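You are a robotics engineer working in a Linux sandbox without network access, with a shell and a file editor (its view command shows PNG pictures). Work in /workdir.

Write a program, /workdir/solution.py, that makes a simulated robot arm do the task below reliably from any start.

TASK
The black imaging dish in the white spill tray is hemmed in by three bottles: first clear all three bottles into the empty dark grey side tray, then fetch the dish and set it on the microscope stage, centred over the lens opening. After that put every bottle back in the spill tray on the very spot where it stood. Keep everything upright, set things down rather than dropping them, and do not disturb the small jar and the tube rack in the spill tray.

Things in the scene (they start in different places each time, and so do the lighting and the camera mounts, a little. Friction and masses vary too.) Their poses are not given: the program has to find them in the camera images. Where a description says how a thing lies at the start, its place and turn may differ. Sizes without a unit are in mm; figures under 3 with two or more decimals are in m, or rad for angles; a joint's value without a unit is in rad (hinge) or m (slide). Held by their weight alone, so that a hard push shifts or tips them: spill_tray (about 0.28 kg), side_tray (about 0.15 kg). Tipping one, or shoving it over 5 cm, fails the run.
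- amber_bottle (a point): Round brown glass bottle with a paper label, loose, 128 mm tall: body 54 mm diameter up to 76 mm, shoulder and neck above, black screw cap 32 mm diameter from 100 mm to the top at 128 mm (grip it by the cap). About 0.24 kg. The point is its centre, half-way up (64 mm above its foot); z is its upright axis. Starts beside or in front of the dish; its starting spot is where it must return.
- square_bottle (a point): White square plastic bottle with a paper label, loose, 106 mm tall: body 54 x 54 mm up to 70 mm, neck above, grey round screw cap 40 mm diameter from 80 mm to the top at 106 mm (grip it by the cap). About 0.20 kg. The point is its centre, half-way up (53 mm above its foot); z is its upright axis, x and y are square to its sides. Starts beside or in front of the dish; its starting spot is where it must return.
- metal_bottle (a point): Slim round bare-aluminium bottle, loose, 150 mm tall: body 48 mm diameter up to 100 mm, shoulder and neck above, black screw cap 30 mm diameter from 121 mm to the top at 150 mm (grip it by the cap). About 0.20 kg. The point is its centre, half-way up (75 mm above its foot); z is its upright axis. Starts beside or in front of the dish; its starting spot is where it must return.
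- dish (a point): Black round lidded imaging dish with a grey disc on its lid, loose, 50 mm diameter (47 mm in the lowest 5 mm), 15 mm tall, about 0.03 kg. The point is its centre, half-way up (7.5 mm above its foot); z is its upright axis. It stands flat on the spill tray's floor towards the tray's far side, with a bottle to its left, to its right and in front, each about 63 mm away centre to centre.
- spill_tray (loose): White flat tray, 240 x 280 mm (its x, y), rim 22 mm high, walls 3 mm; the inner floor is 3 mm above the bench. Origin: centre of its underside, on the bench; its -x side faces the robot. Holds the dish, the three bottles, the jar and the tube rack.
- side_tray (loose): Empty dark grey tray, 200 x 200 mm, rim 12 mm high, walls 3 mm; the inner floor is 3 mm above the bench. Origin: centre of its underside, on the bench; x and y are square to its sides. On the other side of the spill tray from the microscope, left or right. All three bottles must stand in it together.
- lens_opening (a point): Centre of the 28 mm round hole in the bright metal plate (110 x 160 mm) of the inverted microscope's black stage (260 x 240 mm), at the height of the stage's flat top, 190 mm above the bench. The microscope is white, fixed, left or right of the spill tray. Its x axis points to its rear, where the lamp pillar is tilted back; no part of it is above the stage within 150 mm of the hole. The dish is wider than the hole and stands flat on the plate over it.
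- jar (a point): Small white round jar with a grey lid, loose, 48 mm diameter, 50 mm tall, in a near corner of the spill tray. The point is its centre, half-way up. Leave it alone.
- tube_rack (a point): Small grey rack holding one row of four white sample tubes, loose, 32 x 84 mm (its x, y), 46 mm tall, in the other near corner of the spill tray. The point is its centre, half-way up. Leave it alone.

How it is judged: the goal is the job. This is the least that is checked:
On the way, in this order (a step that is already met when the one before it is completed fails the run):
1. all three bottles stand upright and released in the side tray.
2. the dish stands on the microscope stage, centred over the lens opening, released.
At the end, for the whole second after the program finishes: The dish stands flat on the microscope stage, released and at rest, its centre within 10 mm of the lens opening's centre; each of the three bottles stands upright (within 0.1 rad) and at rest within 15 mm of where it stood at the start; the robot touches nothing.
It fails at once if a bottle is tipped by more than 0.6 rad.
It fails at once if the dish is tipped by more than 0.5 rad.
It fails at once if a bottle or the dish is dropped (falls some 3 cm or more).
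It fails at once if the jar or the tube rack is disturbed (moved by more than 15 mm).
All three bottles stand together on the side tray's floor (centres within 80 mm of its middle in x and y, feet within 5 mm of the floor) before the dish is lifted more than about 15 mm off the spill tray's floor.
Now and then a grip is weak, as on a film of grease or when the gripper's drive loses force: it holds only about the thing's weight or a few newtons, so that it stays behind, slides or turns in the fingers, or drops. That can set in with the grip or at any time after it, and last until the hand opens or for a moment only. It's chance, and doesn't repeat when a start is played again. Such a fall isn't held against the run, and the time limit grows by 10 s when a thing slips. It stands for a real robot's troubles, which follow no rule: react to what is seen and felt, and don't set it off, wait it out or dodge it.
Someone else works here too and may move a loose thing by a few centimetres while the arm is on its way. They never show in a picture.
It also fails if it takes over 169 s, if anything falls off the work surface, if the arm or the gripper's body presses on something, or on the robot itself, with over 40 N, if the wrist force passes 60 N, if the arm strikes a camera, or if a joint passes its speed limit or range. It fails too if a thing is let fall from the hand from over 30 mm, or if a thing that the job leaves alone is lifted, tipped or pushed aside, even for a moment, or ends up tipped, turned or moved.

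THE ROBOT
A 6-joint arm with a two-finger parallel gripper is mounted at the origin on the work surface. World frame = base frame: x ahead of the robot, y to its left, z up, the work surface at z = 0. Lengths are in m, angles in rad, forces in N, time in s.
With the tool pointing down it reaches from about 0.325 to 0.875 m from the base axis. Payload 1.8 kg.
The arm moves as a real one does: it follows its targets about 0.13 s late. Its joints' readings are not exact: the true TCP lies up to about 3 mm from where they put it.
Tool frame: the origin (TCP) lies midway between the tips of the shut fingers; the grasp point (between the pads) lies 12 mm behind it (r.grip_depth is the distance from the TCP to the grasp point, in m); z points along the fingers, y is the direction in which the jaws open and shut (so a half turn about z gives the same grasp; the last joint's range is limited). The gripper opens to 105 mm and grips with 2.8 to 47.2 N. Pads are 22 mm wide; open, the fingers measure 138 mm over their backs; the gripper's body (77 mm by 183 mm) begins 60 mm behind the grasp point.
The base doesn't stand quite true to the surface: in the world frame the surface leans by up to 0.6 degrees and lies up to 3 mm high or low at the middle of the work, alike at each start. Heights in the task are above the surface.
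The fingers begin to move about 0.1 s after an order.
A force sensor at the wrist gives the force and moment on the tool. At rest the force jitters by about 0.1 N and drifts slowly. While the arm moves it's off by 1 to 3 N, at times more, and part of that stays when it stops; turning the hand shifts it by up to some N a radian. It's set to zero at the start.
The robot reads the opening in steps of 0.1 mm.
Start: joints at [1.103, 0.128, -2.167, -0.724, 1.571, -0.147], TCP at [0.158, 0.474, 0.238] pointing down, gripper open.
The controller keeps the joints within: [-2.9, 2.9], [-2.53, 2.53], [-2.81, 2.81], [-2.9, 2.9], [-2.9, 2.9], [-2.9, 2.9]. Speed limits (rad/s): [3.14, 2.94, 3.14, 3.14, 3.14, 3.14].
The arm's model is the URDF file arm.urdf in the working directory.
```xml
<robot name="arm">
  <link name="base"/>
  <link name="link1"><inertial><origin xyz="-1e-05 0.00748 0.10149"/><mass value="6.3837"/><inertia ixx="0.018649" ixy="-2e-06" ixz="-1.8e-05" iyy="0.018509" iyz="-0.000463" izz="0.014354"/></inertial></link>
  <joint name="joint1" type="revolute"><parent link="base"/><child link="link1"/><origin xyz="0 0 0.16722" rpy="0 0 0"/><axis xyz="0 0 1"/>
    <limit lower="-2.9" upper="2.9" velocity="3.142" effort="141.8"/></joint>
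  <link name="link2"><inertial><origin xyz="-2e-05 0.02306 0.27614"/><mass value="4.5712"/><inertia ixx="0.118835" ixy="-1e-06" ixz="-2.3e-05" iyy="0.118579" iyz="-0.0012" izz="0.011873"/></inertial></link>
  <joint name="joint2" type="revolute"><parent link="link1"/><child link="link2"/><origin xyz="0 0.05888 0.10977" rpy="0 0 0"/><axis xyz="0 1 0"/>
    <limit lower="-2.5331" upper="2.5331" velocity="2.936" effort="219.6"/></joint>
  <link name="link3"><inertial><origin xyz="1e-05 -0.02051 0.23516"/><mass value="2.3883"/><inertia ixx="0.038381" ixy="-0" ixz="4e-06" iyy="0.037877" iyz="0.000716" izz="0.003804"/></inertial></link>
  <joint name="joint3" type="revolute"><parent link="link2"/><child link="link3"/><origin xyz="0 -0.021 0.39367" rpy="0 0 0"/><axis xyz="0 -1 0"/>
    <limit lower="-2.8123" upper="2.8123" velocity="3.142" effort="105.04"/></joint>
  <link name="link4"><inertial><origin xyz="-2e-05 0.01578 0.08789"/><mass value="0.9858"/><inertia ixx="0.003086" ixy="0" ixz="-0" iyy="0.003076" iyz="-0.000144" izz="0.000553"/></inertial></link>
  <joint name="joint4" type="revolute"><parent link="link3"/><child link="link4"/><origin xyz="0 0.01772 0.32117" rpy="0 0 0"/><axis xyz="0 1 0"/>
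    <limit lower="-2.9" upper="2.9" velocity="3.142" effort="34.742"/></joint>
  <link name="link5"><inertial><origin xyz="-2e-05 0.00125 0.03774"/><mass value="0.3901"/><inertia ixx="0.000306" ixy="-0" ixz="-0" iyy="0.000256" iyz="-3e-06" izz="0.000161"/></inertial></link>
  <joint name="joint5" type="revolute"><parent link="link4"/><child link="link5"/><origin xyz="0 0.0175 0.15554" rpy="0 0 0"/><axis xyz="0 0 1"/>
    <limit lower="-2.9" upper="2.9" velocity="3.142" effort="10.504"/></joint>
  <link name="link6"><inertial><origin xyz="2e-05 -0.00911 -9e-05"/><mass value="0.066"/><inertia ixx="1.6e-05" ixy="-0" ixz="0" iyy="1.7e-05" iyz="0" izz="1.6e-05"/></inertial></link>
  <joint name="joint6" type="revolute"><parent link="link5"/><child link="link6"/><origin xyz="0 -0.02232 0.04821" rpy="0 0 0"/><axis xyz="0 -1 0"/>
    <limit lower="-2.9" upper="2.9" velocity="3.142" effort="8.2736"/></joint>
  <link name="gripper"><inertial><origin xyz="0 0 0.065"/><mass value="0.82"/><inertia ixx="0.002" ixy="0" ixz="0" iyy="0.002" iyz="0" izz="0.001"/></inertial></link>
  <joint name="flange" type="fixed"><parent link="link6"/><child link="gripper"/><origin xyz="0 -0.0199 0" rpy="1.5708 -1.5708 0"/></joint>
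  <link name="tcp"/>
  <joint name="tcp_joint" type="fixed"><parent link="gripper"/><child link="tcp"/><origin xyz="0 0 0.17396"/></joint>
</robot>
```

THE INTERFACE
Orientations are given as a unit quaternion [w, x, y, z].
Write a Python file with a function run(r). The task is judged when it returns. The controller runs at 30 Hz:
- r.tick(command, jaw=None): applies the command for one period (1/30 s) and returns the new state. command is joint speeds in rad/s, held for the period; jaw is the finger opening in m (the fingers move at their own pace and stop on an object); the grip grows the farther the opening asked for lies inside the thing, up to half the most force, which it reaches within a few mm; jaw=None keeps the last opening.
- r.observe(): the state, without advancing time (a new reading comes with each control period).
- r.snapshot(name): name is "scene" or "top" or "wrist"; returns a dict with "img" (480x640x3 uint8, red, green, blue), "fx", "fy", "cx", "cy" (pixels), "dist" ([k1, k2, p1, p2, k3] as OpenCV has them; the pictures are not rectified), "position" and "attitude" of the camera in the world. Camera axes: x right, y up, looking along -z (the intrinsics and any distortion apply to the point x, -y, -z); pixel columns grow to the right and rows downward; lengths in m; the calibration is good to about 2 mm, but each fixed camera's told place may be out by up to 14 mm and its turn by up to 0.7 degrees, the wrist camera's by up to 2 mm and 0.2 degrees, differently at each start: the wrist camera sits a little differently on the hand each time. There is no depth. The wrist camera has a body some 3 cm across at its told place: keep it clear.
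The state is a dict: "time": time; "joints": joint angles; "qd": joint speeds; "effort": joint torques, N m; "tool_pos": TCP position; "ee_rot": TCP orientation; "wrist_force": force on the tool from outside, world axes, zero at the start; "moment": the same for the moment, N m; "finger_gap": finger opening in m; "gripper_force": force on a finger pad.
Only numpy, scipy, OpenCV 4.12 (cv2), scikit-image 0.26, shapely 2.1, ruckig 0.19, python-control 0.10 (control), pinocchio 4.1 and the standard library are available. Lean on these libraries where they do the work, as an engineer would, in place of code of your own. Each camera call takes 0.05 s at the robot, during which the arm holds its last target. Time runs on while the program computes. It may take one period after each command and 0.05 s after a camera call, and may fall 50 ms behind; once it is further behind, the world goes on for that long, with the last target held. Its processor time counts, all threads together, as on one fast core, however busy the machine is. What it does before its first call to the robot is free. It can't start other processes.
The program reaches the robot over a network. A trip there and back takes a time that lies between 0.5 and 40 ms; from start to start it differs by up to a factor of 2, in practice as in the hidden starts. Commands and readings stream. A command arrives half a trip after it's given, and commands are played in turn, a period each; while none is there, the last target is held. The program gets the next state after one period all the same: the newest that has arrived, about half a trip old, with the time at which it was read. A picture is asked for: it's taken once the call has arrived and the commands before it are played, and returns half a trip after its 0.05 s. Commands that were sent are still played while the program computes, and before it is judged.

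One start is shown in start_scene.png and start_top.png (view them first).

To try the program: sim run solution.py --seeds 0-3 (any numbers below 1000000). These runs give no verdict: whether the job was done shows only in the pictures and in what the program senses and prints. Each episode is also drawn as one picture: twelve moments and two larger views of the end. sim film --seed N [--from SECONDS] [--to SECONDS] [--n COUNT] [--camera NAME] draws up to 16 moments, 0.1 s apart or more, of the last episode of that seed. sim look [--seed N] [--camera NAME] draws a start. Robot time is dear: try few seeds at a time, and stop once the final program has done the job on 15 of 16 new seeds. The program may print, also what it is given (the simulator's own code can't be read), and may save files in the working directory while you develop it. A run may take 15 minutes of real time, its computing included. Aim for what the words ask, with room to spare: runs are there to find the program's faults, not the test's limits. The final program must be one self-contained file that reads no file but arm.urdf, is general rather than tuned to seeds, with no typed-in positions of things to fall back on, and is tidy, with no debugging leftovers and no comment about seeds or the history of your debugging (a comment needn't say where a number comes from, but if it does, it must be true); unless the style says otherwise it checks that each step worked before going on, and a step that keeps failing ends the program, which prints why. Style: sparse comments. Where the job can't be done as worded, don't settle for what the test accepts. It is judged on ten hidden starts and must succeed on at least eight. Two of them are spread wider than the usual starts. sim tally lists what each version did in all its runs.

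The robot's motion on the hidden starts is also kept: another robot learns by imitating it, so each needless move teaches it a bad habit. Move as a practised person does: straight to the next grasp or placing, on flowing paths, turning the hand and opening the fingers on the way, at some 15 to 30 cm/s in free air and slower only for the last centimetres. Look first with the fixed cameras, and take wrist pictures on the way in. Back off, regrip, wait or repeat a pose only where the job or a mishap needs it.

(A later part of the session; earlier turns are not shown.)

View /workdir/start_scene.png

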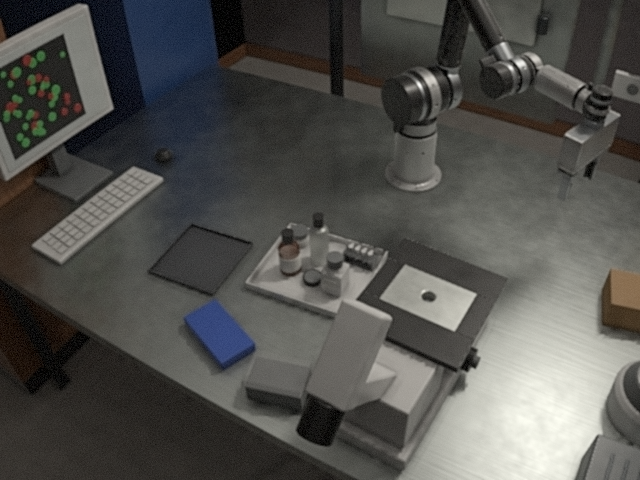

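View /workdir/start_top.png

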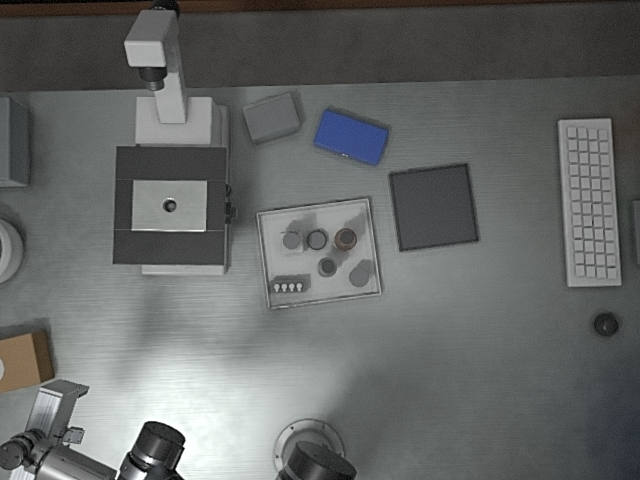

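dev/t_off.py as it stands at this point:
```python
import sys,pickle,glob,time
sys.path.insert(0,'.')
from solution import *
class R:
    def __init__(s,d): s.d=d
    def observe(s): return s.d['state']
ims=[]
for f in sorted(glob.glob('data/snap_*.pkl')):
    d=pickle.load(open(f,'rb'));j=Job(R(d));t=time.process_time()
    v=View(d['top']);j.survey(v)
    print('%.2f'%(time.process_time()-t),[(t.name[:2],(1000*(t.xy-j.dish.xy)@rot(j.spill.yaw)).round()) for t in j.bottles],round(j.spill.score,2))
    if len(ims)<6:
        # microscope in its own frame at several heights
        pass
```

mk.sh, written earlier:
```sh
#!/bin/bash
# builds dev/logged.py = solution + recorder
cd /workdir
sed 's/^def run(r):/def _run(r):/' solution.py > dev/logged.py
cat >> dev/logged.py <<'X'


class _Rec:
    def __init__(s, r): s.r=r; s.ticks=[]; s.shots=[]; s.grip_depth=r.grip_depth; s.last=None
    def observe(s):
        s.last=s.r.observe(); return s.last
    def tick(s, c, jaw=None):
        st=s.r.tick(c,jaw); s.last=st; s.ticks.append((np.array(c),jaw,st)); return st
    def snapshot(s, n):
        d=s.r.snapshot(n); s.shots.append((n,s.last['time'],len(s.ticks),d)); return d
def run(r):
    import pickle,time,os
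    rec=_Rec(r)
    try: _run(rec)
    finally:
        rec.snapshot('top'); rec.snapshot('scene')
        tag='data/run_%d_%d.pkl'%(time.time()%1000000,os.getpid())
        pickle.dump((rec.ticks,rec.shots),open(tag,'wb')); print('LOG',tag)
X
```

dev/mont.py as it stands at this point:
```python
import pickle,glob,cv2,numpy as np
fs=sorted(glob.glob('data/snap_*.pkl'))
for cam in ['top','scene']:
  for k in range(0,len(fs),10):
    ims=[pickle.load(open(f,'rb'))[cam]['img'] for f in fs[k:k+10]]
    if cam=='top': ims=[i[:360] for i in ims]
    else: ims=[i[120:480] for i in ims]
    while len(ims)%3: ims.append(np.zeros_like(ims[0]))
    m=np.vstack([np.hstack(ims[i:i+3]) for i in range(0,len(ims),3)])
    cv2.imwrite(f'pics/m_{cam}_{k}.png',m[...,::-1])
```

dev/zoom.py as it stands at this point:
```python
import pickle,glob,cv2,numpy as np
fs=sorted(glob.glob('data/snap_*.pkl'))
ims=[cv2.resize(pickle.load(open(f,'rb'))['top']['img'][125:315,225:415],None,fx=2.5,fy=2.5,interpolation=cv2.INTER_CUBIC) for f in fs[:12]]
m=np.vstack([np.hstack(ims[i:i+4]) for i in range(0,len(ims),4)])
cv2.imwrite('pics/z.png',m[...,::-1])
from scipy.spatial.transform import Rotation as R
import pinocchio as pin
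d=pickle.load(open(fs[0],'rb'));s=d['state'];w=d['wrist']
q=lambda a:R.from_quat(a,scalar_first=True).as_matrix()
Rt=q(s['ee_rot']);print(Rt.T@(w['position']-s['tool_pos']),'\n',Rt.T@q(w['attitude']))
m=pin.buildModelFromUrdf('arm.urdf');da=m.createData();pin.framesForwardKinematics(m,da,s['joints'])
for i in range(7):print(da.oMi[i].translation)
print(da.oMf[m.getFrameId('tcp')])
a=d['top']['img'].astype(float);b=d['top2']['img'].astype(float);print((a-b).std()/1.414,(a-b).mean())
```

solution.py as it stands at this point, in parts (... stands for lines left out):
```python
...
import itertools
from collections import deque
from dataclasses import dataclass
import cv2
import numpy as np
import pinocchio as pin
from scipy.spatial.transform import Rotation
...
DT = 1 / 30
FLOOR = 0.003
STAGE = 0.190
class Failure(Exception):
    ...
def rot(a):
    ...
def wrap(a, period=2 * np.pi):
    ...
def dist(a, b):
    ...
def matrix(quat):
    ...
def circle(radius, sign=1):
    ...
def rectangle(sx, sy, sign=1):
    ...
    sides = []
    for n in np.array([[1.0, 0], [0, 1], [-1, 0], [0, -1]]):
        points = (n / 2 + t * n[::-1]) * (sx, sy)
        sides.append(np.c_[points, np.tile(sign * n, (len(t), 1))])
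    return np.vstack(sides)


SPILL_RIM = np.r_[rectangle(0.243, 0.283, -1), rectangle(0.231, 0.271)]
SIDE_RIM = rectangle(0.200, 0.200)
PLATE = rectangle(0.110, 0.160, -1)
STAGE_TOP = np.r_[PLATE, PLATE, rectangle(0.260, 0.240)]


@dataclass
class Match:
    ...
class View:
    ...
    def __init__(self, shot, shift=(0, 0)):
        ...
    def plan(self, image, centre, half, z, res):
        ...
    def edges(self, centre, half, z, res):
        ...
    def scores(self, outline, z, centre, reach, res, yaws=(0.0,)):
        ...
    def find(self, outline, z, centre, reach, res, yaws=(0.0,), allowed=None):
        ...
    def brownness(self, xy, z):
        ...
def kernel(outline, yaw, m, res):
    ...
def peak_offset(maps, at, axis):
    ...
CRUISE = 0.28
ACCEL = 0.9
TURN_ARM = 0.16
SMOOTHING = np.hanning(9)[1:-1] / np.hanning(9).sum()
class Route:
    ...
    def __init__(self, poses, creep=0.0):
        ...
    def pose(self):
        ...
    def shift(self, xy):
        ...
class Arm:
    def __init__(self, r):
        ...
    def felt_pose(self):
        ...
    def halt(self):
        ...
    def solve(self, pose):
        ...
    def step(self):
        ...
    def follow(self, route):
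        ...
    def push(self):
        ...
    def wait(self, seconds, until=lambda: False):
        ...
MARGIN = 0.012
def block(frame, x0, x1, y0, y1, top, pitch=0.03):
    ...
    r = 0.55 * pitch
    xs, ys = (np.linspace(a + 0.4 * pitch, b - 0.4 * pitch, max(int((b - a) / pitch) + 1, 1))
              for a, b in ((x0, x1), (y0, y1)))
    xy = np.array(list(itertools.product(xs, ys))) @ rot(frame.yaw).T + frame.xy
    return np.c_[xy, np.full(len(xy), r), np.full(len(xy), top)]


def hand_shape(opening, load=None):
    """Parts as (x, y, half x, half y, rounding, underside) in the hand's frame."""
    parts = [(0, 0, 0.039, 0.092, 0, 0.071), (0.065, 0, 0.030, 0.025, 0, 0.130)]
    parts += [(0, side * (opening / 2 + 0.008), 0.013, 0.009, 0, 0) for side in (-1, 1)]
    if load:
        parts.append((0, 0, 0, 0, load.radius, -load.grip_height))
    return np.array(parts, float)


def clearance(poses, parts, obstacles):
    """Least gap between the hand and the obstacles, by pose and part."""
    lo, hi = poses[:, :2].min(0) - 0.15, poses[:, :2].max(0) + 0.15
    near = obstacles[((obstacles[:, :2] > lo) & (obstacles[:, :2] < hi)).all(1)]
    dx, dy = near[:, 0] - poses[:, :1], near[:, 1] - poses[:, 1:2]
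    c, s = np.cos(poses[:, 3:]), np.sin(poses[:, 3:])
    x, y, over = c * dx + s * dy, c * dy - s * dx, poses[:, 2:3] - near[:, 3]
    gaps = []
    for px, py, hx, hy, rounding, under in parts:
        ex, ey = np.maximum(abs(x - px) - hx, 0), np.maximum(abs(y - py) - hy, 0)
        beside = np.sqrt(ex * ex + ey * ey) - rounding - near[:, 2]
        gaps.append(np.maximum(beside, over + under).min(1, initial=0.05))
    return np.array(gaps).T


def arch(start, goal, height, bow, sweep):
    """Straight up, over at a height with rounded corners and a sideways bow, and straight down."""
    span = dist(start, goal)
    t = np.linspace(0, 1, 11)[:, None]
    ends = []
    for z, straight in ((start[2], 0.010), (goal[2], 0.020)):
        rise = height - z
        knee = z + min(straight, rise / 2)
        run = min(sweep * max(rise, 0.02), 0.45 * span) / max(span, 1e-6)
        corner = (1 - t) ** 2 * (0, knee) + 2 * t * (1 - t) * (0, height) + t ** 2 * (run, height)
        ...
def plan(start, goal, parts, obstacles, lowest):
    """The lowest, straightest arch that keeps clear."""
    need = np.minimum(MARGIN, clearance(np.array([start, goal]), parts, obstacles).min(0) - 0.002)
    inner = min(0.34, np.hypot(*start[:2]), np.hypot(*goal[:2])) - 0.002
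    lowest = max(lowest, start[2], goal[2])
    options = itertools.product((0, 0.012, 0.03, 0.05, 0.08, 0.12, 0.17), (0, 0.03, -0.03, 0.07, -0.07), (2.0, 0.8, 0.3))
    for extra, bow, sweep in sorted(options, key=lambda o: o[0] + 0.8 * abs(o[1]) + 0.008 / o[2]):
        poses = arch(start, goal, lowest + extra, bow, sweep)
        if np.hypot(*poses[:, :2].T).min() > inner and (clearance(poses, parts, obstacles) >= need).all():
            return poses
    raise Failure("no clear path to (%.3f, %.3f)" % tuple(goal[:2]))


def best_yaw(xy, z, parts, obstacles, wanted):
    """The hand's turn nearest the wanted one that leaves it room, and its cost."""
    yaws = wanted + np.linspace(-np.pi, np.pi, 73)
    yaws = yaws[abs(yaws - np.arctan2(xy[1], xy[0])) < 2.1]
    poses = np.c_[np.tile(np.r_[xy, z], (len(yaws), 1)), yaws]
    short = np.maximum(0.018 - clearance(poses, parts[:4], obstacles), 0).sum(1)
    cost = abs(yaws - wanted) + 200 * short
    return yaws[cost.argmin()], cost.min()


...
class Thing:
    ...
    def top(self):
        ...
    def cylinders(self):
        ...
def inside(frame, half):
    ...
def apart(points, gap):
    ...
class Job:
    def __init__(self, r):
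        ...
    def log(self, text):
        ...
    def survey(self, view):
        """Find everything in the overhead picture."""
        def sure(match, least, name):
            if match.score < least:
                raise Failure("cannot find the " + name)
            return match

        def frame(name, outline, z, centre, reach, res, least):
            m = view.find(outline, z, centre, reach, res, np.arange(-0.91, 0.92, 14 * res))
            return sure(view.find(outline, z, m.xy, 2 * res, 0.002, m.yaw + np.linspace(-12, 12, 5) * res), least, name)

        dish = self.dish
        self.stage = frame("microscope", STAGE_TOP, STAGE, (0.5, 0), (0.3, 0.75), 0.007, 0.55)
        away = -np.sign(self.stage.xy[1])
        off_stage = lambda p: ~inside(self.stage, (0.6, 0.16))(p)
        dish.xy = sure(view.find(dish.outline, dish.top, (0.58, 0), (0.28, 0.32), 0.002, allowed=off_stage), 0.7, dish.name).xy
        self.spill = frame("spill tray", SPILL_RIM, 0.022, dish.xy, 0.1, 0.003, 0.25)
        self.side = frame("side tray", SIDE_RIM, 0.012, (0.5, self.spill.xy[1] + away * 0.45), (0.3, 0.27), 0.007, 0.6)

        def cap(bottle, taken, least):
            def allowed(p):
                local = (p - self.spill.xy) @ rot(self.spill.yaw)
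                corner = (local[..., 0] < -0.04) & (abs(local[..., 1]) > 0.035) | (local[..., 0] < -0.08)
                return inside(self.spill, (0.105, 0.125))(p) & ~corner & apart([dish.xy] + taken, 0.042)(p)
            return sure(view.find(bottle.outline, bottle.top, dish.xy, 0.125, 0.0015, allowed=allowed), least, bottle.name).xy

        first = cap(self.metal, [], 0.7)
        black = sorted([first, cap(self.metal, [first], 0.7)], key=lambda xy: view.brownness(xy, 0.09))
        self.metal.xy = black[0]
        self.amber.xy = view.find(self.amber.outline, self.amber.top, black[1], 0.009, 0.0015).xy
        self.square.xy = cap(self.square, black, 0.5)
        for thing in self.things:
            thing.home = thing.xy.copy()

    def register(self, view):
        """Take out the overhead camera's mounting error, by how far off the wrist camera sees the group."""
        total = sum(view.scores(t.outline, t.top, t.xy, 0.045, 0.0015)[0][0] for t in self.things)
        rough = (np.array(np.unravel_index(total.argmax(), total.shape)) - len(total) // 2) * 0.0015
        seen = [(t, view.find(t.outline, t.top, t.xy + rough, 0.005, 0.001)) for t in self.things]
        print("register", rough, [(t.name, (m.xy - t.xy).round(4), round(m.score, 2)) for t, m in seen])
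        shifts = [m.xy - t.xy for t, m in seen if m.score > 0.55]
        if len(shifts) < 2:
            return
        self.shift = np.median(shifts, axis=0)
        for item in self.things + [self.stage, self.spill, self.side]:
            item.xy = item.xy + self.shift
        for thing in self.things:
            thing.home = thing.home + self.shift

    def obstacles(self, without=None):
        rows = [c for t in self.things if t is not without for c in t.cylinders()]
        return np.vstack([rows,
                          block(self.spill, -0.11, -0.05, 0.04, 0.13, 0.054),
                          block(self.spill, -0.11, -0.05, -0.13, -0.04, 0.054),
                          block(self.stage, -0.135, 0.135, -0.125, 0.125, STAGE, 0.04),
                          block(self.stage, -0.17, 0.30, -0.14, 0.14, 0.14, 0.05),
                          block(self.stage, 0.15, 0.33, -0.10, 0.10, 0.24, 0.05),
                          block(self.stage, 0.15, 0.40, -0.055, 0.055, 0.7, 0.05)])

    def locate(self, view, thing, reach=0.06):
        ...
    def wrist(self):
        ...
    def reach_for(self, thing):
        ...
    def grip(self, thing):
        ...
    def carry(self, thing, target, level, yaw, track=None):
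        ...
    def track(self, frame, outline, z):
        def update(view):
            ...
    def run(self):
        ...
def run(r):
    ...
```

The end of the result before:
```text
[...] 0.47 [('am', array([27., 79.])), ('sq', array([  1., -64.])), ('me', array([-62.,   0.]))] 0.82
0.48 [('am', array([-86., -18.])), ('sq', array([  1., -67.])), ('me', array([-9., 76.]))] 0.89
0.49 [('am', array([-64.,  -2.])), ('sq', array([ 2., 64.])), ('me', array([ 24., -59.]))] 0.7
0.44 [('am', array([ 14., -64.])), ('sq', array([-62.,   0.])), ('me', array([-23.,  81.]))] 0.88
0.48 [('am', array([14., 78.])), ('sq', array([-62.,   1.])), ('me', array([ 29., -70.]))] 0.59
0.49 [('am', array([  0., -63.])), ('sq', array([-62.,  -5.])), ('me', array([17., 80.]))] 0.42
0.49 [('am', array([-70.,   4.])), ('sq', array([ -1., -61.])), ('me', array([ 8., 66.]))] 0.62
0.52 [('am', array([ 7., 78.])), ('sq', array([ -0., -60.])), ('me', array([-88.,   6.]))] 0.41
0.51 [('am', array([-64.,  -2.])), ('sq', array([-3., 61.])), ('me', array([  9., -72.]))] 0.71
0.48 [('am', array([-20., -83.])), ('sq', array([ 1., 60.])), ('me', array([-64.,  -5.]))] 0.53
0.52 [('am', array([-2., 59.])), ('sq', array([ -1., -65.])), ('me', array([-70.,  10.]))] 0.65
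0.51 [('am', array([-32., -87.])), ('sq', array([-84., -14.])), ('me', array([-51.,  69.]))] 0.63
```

```bash
cd /workdir; dev/mk.sh; time sim run dev/logged.py --seeds 1
```

```text
seed 1: stopped at 17.98 s: the force at the wrist passed 60 N (17.98 s, 0.26 s of it while the program computed)
  peaks (forces smoothed over 0.04 s; joint_speed as a share of its limit): {'wrist_N': 61.86, 'joint_speed': 0.2}
  printed:
    register [ 0.006 -0.015] [('amber bottle', array([ 0.0041, -0.0135]), 0.85), ('square bottle', array([ 0.0063, -0.0164]), 0.25), ('metal bottle', array([ 0.0065, -0.0135]), 0.78), ('dish', array([ 0.0042, -0.0156]), 0.47)]
       locate amber bottle [-0.0003 -0.0022] 0.86 [0.553 0.215 0.389]
       locate amber bottle [-0.0001 -0.0011] 0.9 [0.638 0.137 0.35 ]
      4.5 s  grip amber bottle gap 0.0314 force 23.6
       track [ 0.0003 -0.0022] -0.012 0.54
       track [-0.005  -0.0008] 0.04 0.78
      7.7 s  down amber bottle dz 0.0037 push [ 0.2 -0.4  4.3]
       locate metal bottle [0.0019 0.0002] 0.56 [0.504 0.261 0.345]
       wide metal bottle [ 0.002  -0.0047] 0.56
       locate metal bottle [ 0.0007 -0.002 ] 0.89 [0.531 0.135 0.342]
     11.5 s  grip metal bottle gap 0.0294 force 23.6
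       track [0.0041 0.0021] -0.04 0.5
       track [ 0.0007 -0.0022] 0.006 0.69
     14.8 s  down metal bottle dz 0.0034 push [-0.9 -1.9  6.8]
       locate square bottle [-0.008   0.0057] 0.07 [0.594 0.186 0.332]
       wide square bottle [-0.0034  0.03  ] 0.58
       locate square bottle [0.0064 0.0042] 0.06 [0.612 0.052 0.319]
       wide square bottle [-0.003  0.028] 0.62
    stopped: bump
seed 1 drawn, picture: /workdir/pics/film_21_1.png
1 run

real	0m33.421s
user	0m0.055s
sys	0m0.015s
```

View /workdir/pics/film_21_1.png

```bash
cd /workdir; ls data | grep run
```

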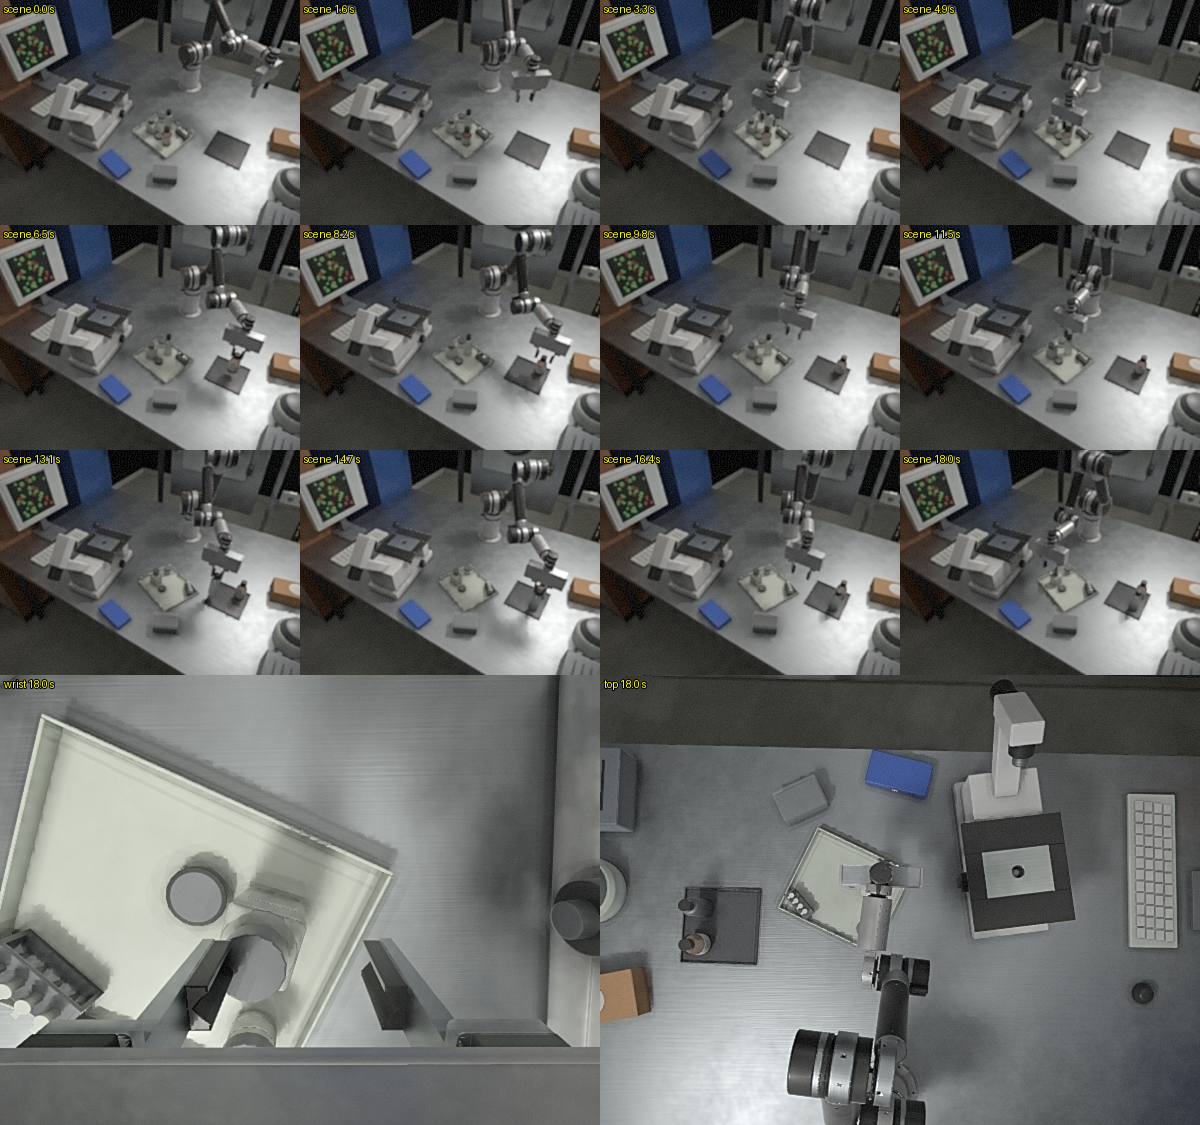

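```bash
cd /workdir; sim film --seed 1 --from 10.5 --to 18 --n 16 --camera top
```

```text
picture: /workdir/pics/part_0_1.png
```

View /workdir/pics/part_0_1.png

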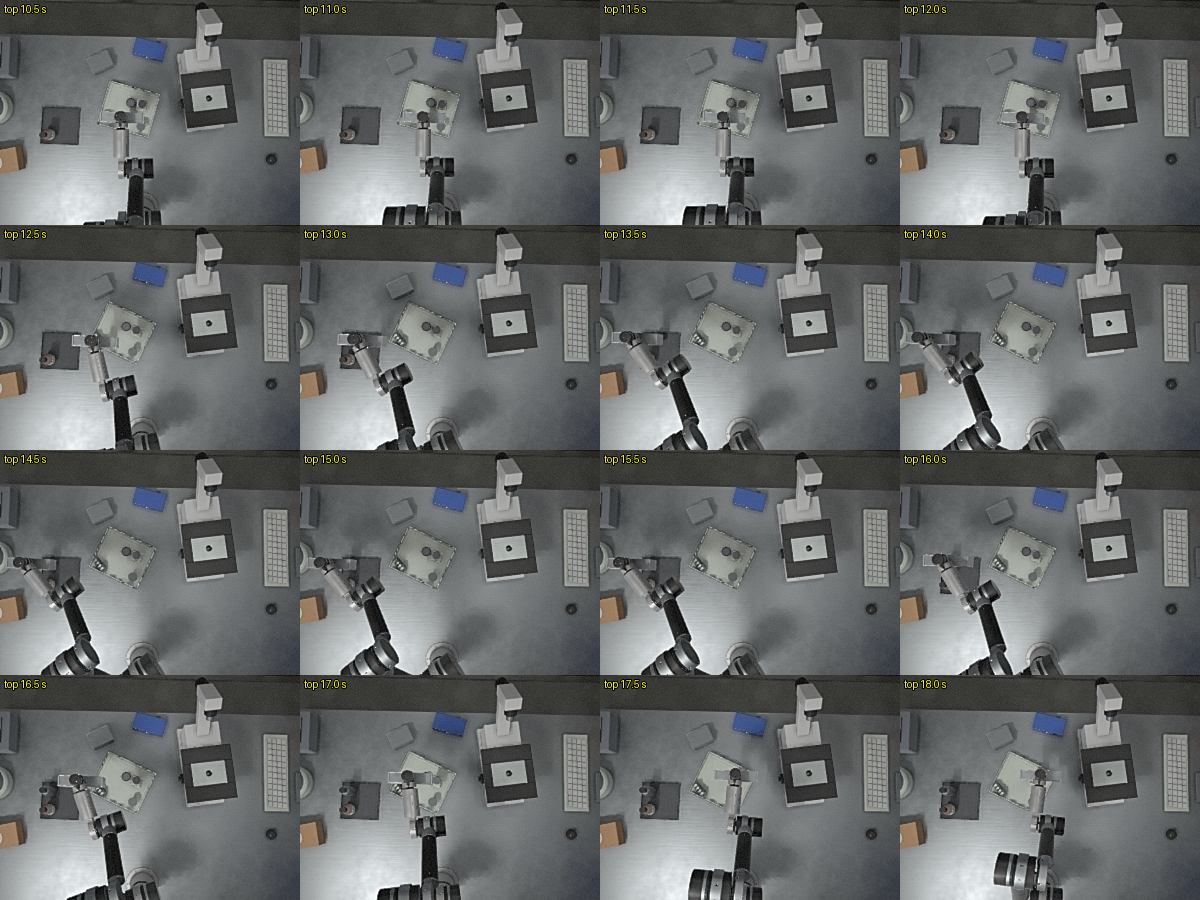

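```bash
cd /workdir; python - <<'E'
s=open('solution.py').read()
old=s[s.index("def clearance("):s.index("def arch(")]
new='''def clearance(poses, parts, obstacles):
    """Gaps between the hand and the obstacles, by pose, part and obstacle."""
    poses, parts, (ox, oy, radius, top) = np.float32(poses), np.float32(parts), np.float32(obstacles).T
    dx, dy = ox - poses[:, :1], oy - poses[:, 1:2]
    c, s = np.cos(poses[:, 3:]), np.sin(poses[:, 3:])
    x, y, over = c * dx + s * dy, c * dy - s * dx, poses[:, 2:3] - top
    gaps = []
    for px, py, hx, hy, rounding, under in parts:
        ex, ey = np.maximum(abs(x - px) - hx, 0), np.maximum(abs(y - py) - hy, 0)
        gaps.append(np.maximum(np.sqrt(ex * ex + ey * ey) - rounding - radius, over + under))
    return np.stack(gaps, 1)


def near(obstacles, a, b, reach):
    way = b[:2] - a[:2]
    t = np.clip((obstacles[:, :2] - a[:2]) @ way / (way @ way + 1e-9), 0, 1)
    return obstacles[np.linalg.norm(obstacles[:, :2] - a[:2] - np.outer(t, way), axis=1) < reach]


'''
s=s.replace(old,new)
s=s.replace('''    need = np.minimum(MARGIN, clearance(np.array([start, goal]), parts, obstacles).min(0) - 0.002)
''','''    obstacles = near(obstacles, start, goal, 0.21)
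    need = np.minimum(MARGIN, clearance([start, goal], parts, obstacles).min(0) - 0.001)
''')
s=s.replace("clearance(poses, parts[:4], obstacles), 0).sum(1)","clearance(poses, parts[:4], near(obstacles, xy, xy, 0.16)).min(2, initial=1), 0).sum(1)")
s=s.replace('''def hand_shape(''','''def rim(frame, sx, sy, top):
    xy = rectangle(sx, sy)[2::5, :2] @ rot(frame.yaw).T + frame.xy
    return np.c_[xy, np.full(len(xy), 0.004), np.full(len(xy), top)]


def hand_shape(''')
s=s.replace('''        return np.vstack([rows,
''','''        return np.vstack([rows, rim(self.spill, 0.237, 0.277, 0.022), rim(self.side, 0.197, 0.197, 0.012),
''')
open('solution.py','w').write(s)
s=open('dev/mk.sh').read()
s=s.replace("        rec.snapshot('top'); rec.snapshot('scene')\n","        try: rec.snapshot('top'); rec.snapshot('scene')\n        except BaseException: pass\n")
open('dev/mk.sh','w').write(s)
E
cat > dev/t_ov.py <<'E'
import sys,pickle,glob,time
sys.path.insert(0,'.')
from solution import *
class R:
    def __init__(s,d): s.d=d
    def observe(s): return s.d['state']
def proj(v,P):
    c=(np.atleast_2d(P)-v.origin)@v.axes; p=c[:,:2]/c[:,2:]; s=v.shot
    p=p*(1+s['dist'][0]*(p**2).sum(1))[:,None]
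    return p*(s['fx'],s['fy'])+(s['cx'],s['cy'])
if __name__=='__main__':
  ims=[]
  for f in sorted(glob.glob('data/snap_*.pkl')):
    d=pickle.load(open(f,'rb'));j=Job(R(d))
    v=View(d['top']);j.survey(v)
    im=cv2.resize(d['top']['img'],None,fx=3,fy=3,interpolation=cv2.INTER_CUBIC)
    for x,y,r,t in j.obstacles():
        if dist((x,y),j.spill.xy)>0.19 or r>0.02 and t>.135: continue
        p=proj(v,[x,y,t])[0]*3+1
        cv2.circle(im,tuple(p.round().astype(int)),int(r*580*3/(v.origin[2]-t)),(255,0,0),1)
    c=(proj(v,np.r_[j.spill.xy,0])[0]*3).astype(int)
    ims.append(im[c[1]-190:c[1]+190,c[0]-195:c[0]+195])
  m=np.vstack([np.hstack(ims[i:i+5]) for i in range(0,len(ims),5)])
  cv2.imwrite('pics/z.png',m[...,::-1])
E
python dev/t_ov.py
```

View /workdir/pics/z.png

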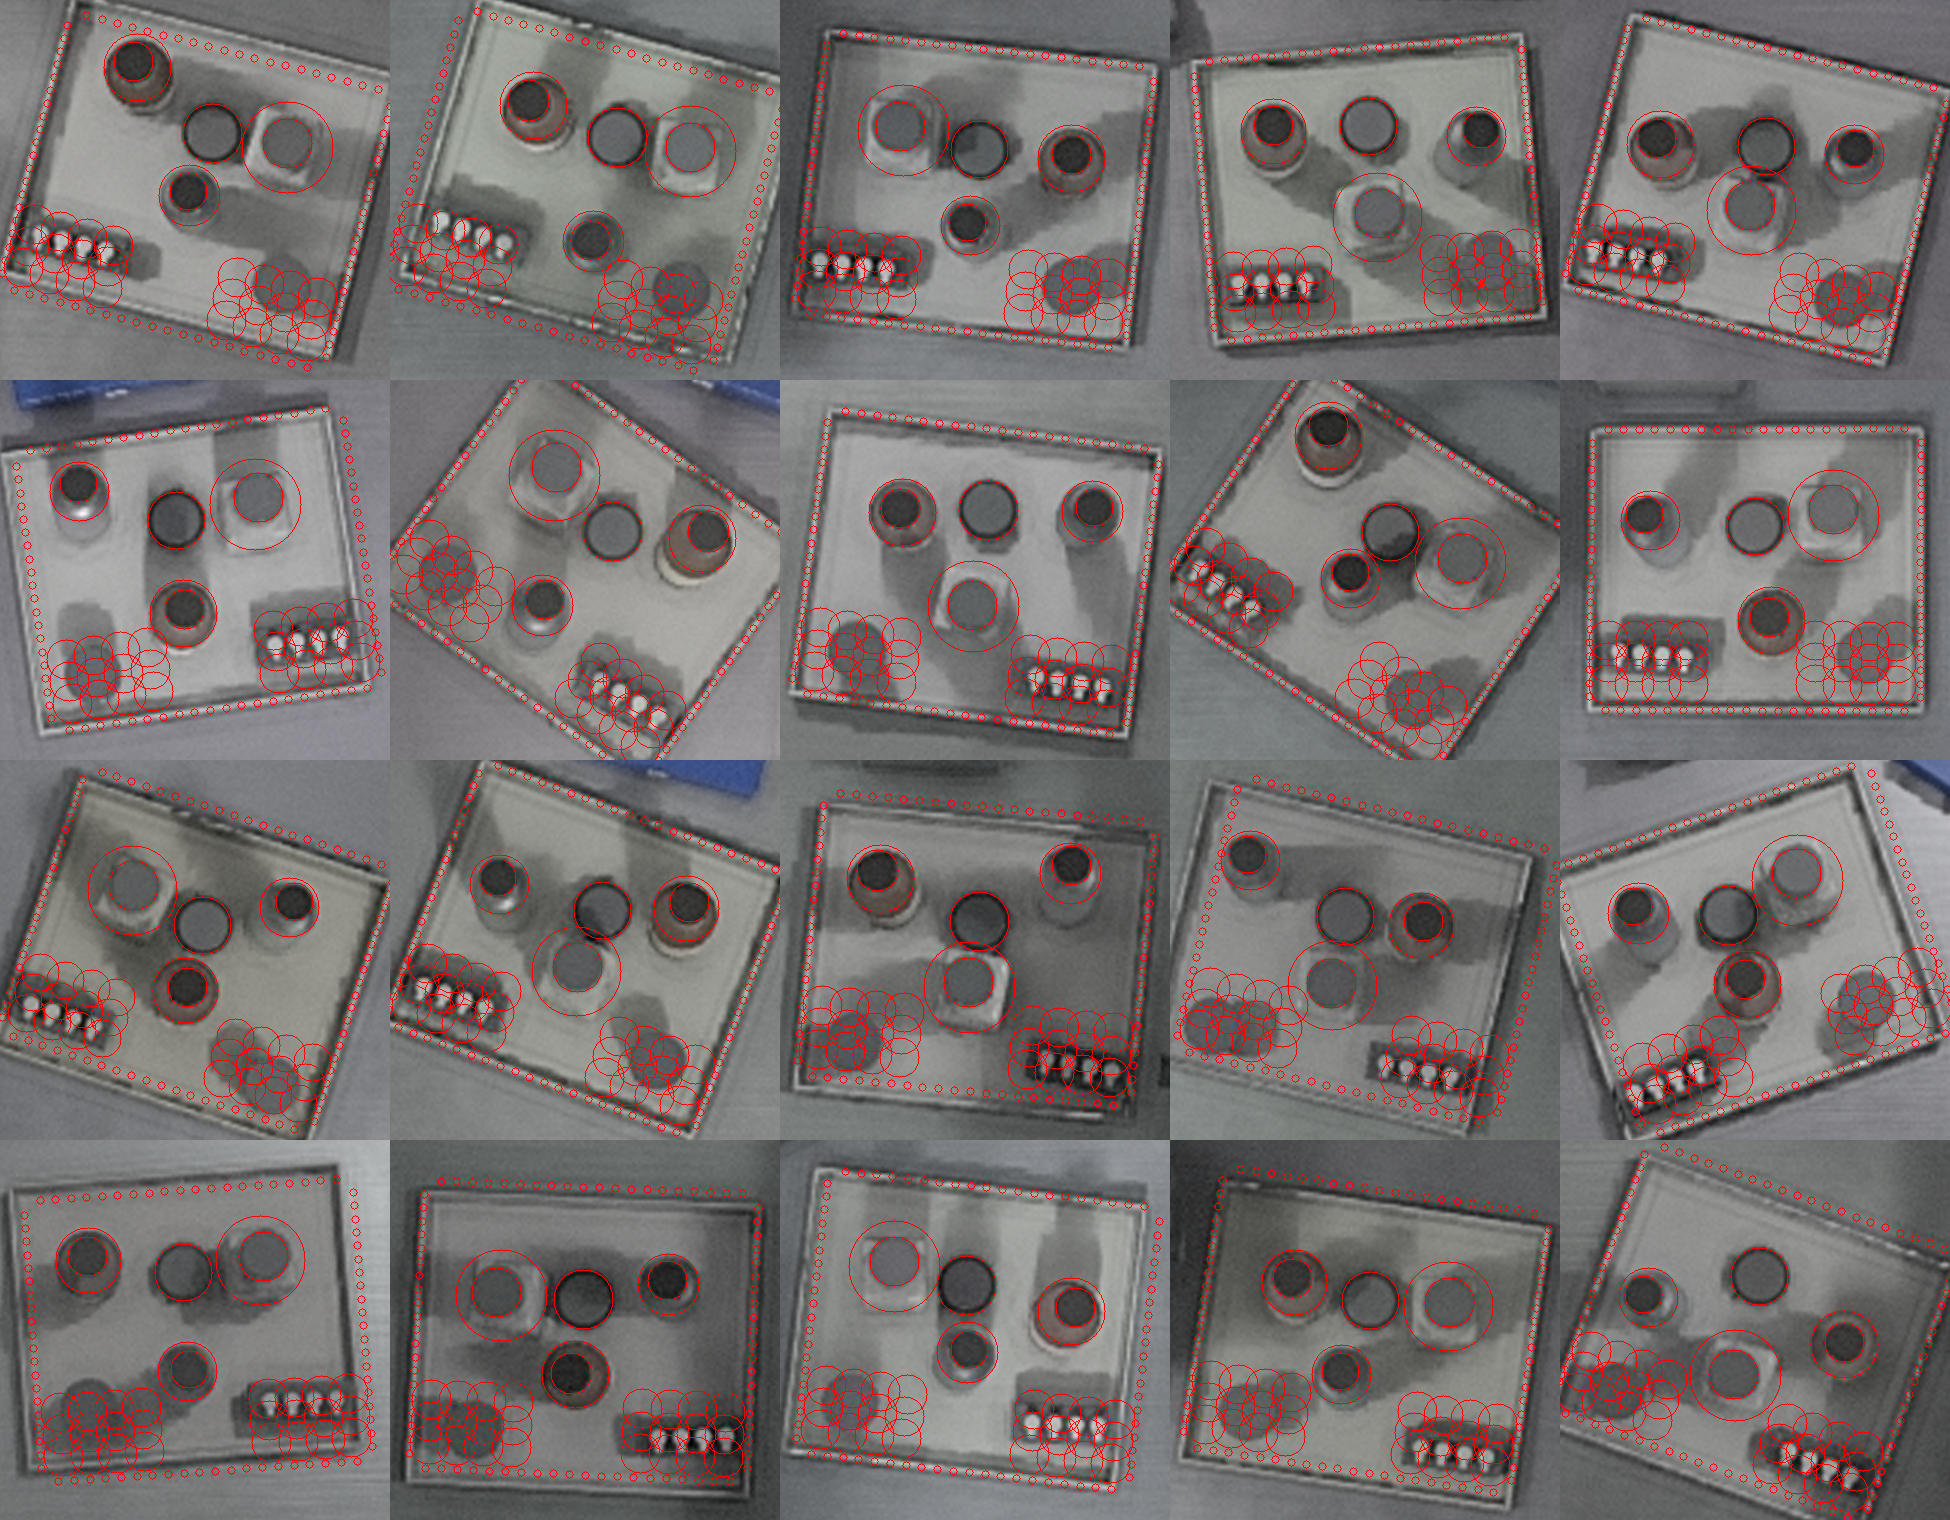

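```bash
cd /workdir; python - <<'E'
s=open('solution.py').read()
old=s[s.index("        def frame(name"):s.index("        dish = self.dish\n")]
new='''        def frame(name, outline, z, centre, reach, res, least):
            m = view.find(outline, z, centre, reach, res, np.arange(-0.91, 0.92, 13 * res))
            m = view.find(outline, z, m.xy, 0.018, 0.0015, m.yaw + np.linspace(-10, 10, 5) * res)
            return sure(m, least, name)

'''
s=s.replace(old,new)
s=s.replace("SPILL_RIM = np.r_[rectangle(0.243, 0.283, -1), rectangle(0.231, 0.271)]","SPILL_RIM = np.r_[rectangle(0.242, 0.282, -1), rectangle(0.232, 0.272)]\nJAR = circle(0.024)\nTUBES = np.vstack([circle(0.006, -1) + (0, y, 0, 0) for y in (-0.0285, -0.0095, 0.0095, 0.0285)])")
s=s.replace("0.003, 0.25)","0.003, 0.45)")
old=s[s.index("        def cap(bottle"):s.index("        first = cap(")]
new='''        corners = [self.spill.xy + rot(self.spill.yaw) @ (-0.08, y) for y in (-0.085, 0.085)]
        racks = [view.find(TUBES, 0.049, c, 0.03, 0.0015, self.spill.yaw + np.linspace(-0.2, 0.2, 5)) for c in corners]
        k = int(racks[1].score > racks[0].score)
        self.rack = sure(racks[k], 0.4, "tube rack")
        self.jar = sure(view.find(JAR, 0.053, corners[1 - k], 0.03, 0.0015), 0.4, "jar")
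        print([round(m.score,2) for m in racks], round(self.jar.score,2), ((self.rack.xy-self.spill.xy)@rot(self.spill.yaw)).round(3), ((self.jar.xy-self.spill.xy)@rot(self.spill.yaw)).round(3))

        def cap(bottle, taken, least):
            def allowed(p):
                return (inside(self.spill, (0.105, 0.125))(p) & ~inside(self.rack, (0.032, 0.058))(p)
                        & apart([dish.xy, self.jar.xy] + taken, 0.042)(p))
            return sure(view.find(bottle.outline, bottle.top, dish.xy, 0.125, 0.0015, allowed=allowed), least, bottle.name).xy

'''
s=s.replace(old,new)
s=s.replace('''                          block(self.spill, -0.11, -0.05, 0.04, 0.13, 0.054),
                          block(self.spill, -0.11, -0.05, -0.13, -0.04, 0.054),
''','''                          (*self.jar.xy, 0.026, 0.054), block(self.rack, -0.018, 0.018, -0.045, 0.045, 0.050, 0.02),
''')
s=s.replace("[self.stage, self.spill, self.side]:","[self.stage, self.spill, self.side, self.jar, self.rack]:")
open('solution.py','w').write(s)
E
python dev/t_ov.py >/dev/null; python dev/t_off.py
```

View /workdir/pics/z.png

```text
[0.42, 0.91] 0.88 [-0.08   0.085] [-0.072 -0.088]
0.62 [('am', array([27., 67.])), ('sq', array([ -3., -63.])), ('me', array([-61.,  -0.]))] 0.84
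[0.37, 0.89] 0.93 [-0.069  0.087] [-0.071 -0.087]
0.59 [('am', array([ 1., 63.])), ('sq', array([  0., -64.])), ('me', array([-90., -12.]))] 0.77
[0.4, 0.9] 0.91 [-0.073  0.091] [-0.072 -0.089]
0.61 [('am', array([ -6., -79.])), ('sq', array([ 4., 58.])), ('me', array([-68.,  -6.]))] 0.91
[0.47, 0.89] 0.56 [-0.073  0.087] [-0.074 -0.093]
0.64 [('am', array([-10.,  81.])), ('sq', array([-83.,   3.])), ('me', array([-30., -78.]))] 0.92
[0.52, 0.89] 0.86 [-0.08  0.09] [-0.076 -0.092]
0.56 [('am', array([-30.,  78.])), ('sq', array([-61.,  -4.])), ('me', array([ -3., -75.]))] 0.92
[0.89, 0.48] 0.85 [-0.074 -0.09 ] [-0.076  0.087]
0.65 [('am', array([-86.,   8.])), ('sq', array([ -5., -63.])), ('me', array([18., 76.]))] 0.69
[0.88, 0.32] 0.9 [-0.07  -0.088] [-0.076  0.09 ]
0.61 [('am', array([ 21., -61.])), ('sq', array([-3., 63.])), ('me', array([-99.,   9.]))] 0.84
[0.9, 0.38] 0.86 [-0.079 -0.086] [-0.078  0.086]
0.63 [('am', array([-17.,  65.])), ('sq', array([-82.,   1.])), ('me', array([  1., -82.]))] 0.93
[0.4, 0.89] 0.78 [-0.08   0.086] [-0.071 -0.093]
0.60 [('am', array([27., 79.])), ('sq', array([  1., -64.])), ('me', array([-62.,   0.]))] 0.9
[0.34, 0.87] 0.87 [-0.072  0.083] [-0.073 -0.093]
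0.55 [('am', array([-86., -18.])), ('sq', array([  1., -67.])), ('me', array([-9., 76.]))] 0.91
[0.51, 0.9] 0.82 [-0.075  0.09 ] [-0.077 -0.09 ]
0.63 [('am', array([-64.,  -2.])), ('sq', array([ 2., 64.])), ('me', array([ 23., -59.]))] 0.9
[0.43, 0.89] 0.92 [-0.079  0.088] [-0.07  -0.087]
0.61 [('am', array([ 14., -64.])), ('sq', array([-62.,   0.])), ('me', array([-23.,  81.]))] 0.91
[0.89, 0.41] 0.83 [-0.078 -0.093] [-0.08   0.091]
0.60 [('am', array([14., 78.])), ('sq', array([-62.,   1.])), ('me', array([ 29., -70.]))] 0.74
[0.9, 0.53] 0.75 [-0.075 -0.088] [-0.082  0.082]
0.54 [('am', array([  0., -63.])), ('sq', array([-62.,  -5.])), ('me', array([17., 80.]))] 0.76
[0.39, 0.88] 0.88 [-0.081  0.093] [-0.075 -0.082]
0.60 [('am', array([-70.,   4.])), ('sq', array([ -1., -61.])), ('me', array([ 8., 66.]))] 0.85
[0.88, 0.37] 0.71 [-0.079 -0.09 ] [-0.075  0.086]
0.59 [('am', array([ 7., 78.])), ('sq', array([ -1., -60.])), ('me', array([-88.,   7.]))] 0.5
[0.91, 0.38] 0.89 [-0.071 -0.092] [-0.074  0.084]
0.62 [('am', array([-64.,  -2.])), ('sq', array([-3., 61.])), ('me', array([  9., -72.]))] 0.88
[0.89, 0.28] 0.83 [-0.07  -0.089] [-0.073  0.086]
0.60 [('am', array([-21., -83.])), ('sq', array([ 1., 60.])), ('me', array([-64.,  -5.]))] 0.76
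[0.9, 0.42] 0.78 [-0.077 -0.086] [-0.07   0.083]
0.60 [('am', array([-2., 59.])), ('sq', array([ -1., -65.])), ('me', array([-70.,  10.]))] 0.88
[0.89, 0.45] 0.81 [-0.071 -0.088] [-0.075  0.088]
0.64 [('am', array([-31., -87.])), ('sq', array([-84., -14.])), ('me', array([-51.,  69.]))] 0.73
```

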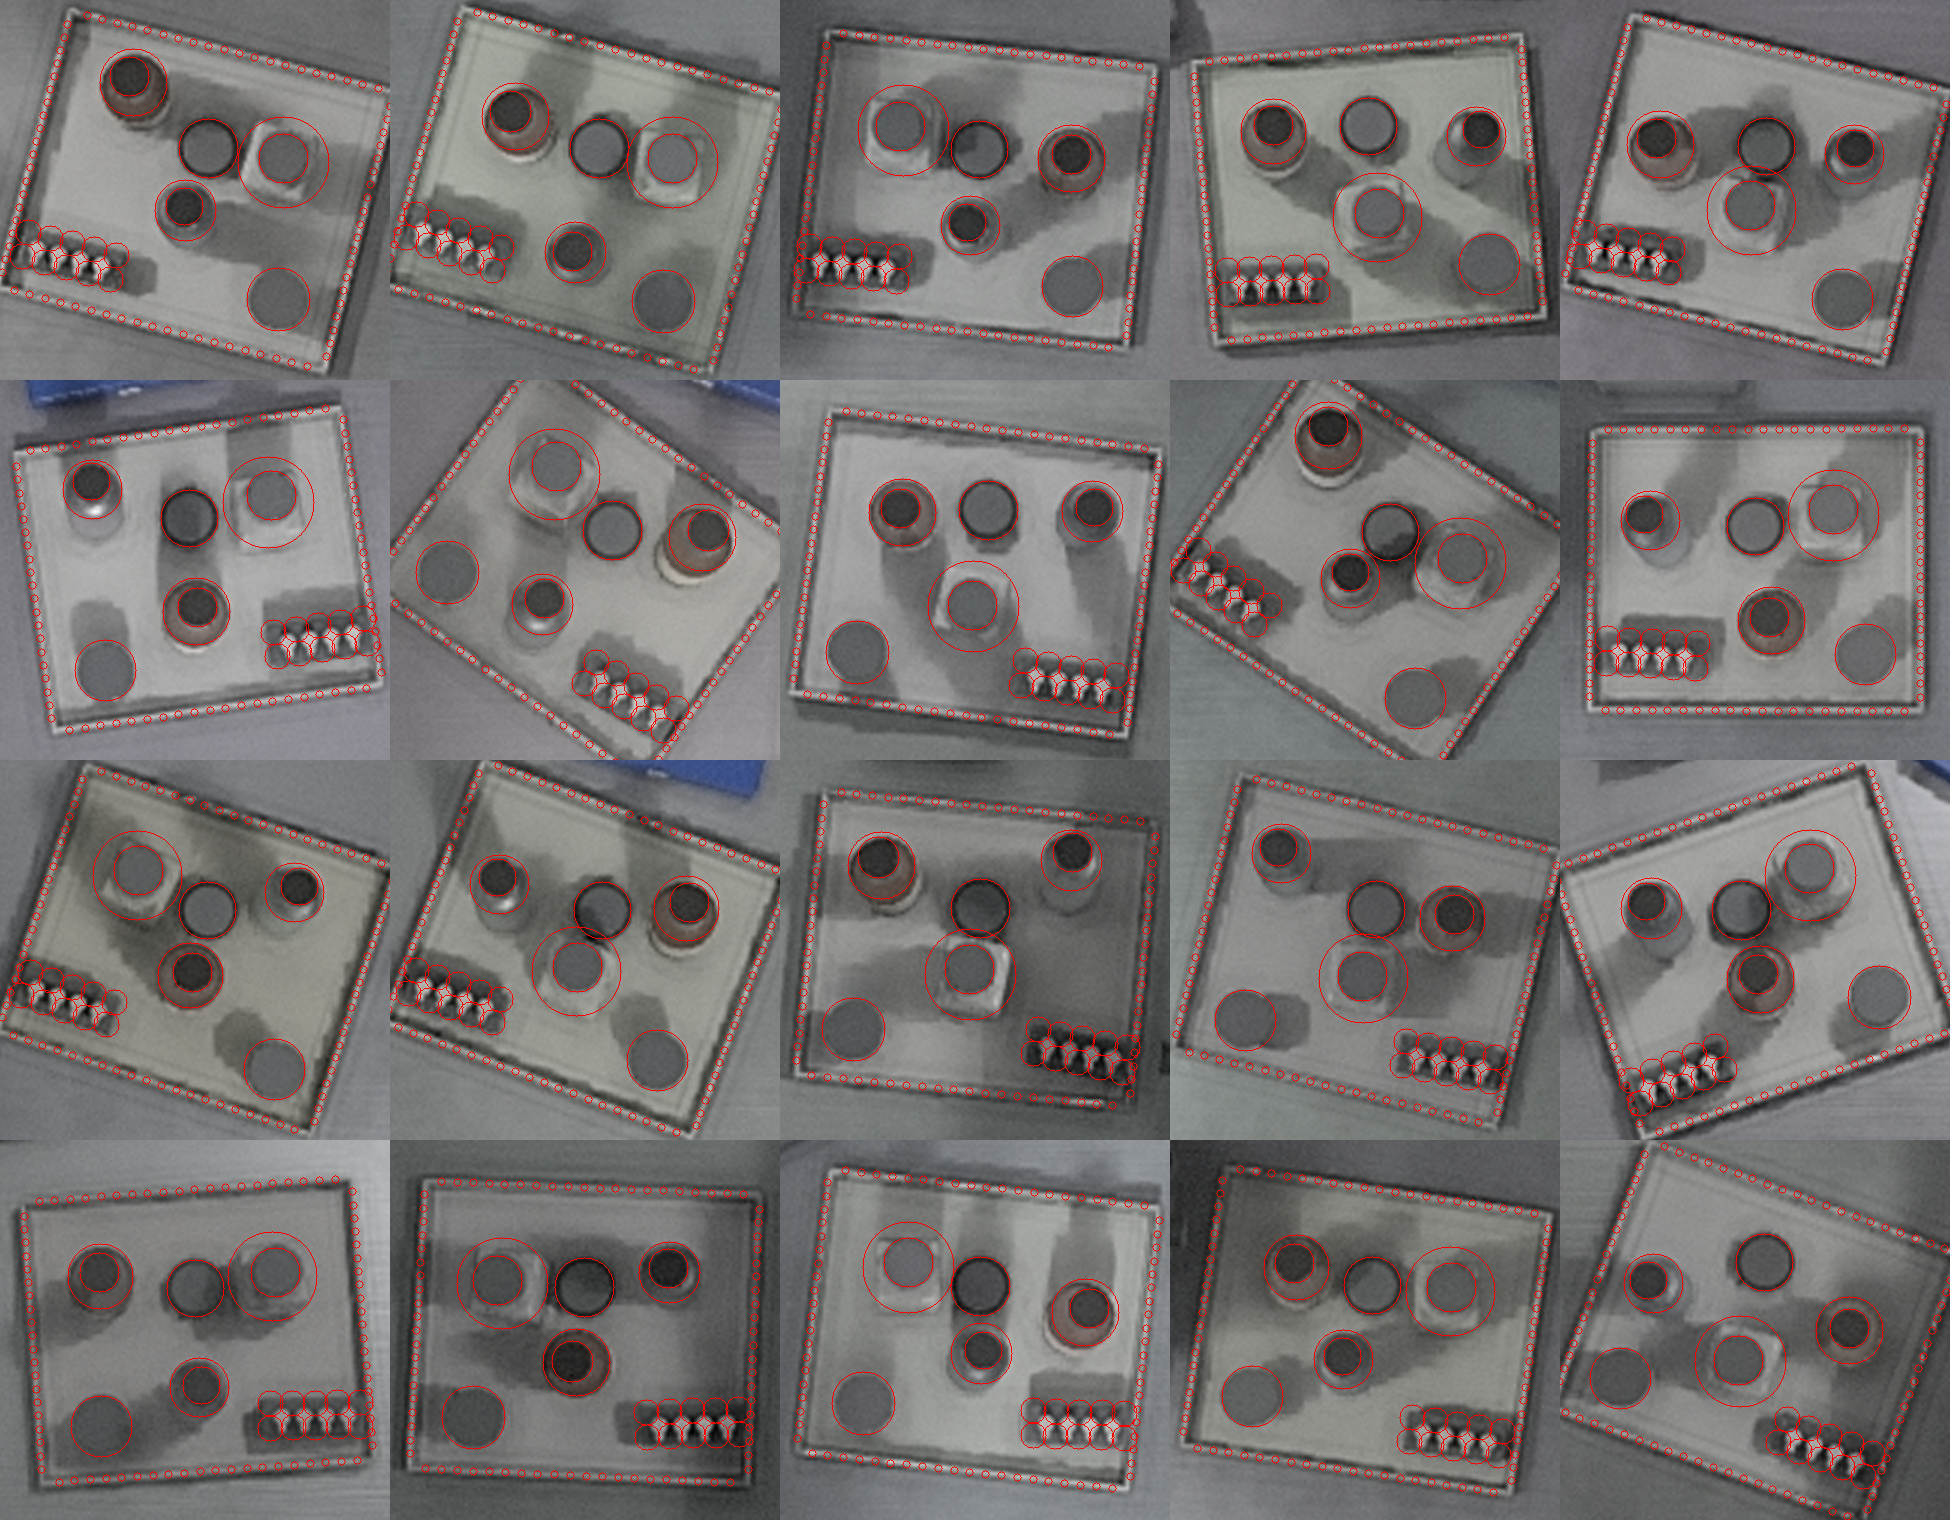

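```bash
cd /workdir; sed -i 's/0.003, 0.45)/0.003, 0.3)/' solution.py; dev/mk.sh; time sim run dev/logged.py --seeds 1
```

```text
seed 1: ran (24.1 s, 0.31 s of it while the program computed)
  peaks (forces smoothed over 0.04 s; joint_speed as a share of its limit): {'wrist_N': 18.92, 'joint_speed': 0.23}
  printed:
    [0.37, 0.89] 0.93 [-0.069  0.087] [-0.071 -0.087]
    register [ 0.006 -0.015] [('amber bottle', array([ 0.0036, -0.0138]), 0.84), ('square bottle', array([ 0.0079, -0.0155]), 0.23), ('metal bottle', array([ 0.0064, -0.0137]), 0.77), ('dish', array([ 0.0042, -0.0157]), 0.54)]
       locate amber bottle [-0.0001 -0.002 ] 0.86 [0.554 0.216 0.39 ]
       locate amber bottle [-0.0001 -0.001 ] 0.91 [0.639 0.139 0.349]
      4.6 s  grip amber bottle gap 0.0314 force 23.6
       track [ 0.0006 -0.0017] -0.014 0.52
       track [ 0.0009 -0.0011] 0.001 0.76
      7.8 s  down amber bottle dz 0.0036 push [-0.4 -0.1  7. ]
       locate metal bottle [0.0022 0.0001] 0.54 [0.508 0.264 0.346]
       wide metal bottle [ 0.0021 -0.0049] 0.56
       locate metal bottle [ 0.0013 -0.0019] 0.8 [0.533 0.135 0.345]
     11.7 s  grip metal bottle gap 0.0294 force 23.6
       track [-0.0026 -0.0293] -0.003 0.33
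       track [0.0004 0.0003] 0.014 0.7
     15.1 s  down metal bottle dz 0.0034 push [-0.7 -1.1  6.5]
       locate square bottle [0.0021 0.0022] 0.62 [0.598 0.163 0.342]
       wide square bottle [0.0021 0.0022] 0.6
       locate square bottle [0.0021 0.0001] 0.65 [0.614 0.036 0.329]
       wide square bottle [0.002  0.0001] 0.65
     19.3 s  grip square bottle gap 0.0393 force 23.6
       track [-0.0063 -0.0027] 0.04 0.57
       track [ 0.0005 -0.0354] -0.04 0.58
     22.2 s  down square bottle dz 0.0123 push [-1.2  1.6  9.8]
    stopped: bump
    LOG data/run_218042_7671.pkl
seed 1 drawn, picture: /workdir/pics/film_22_1.png
1 run

real	0m42.034s
user	0m0.072s
sys	0m0.004s
```

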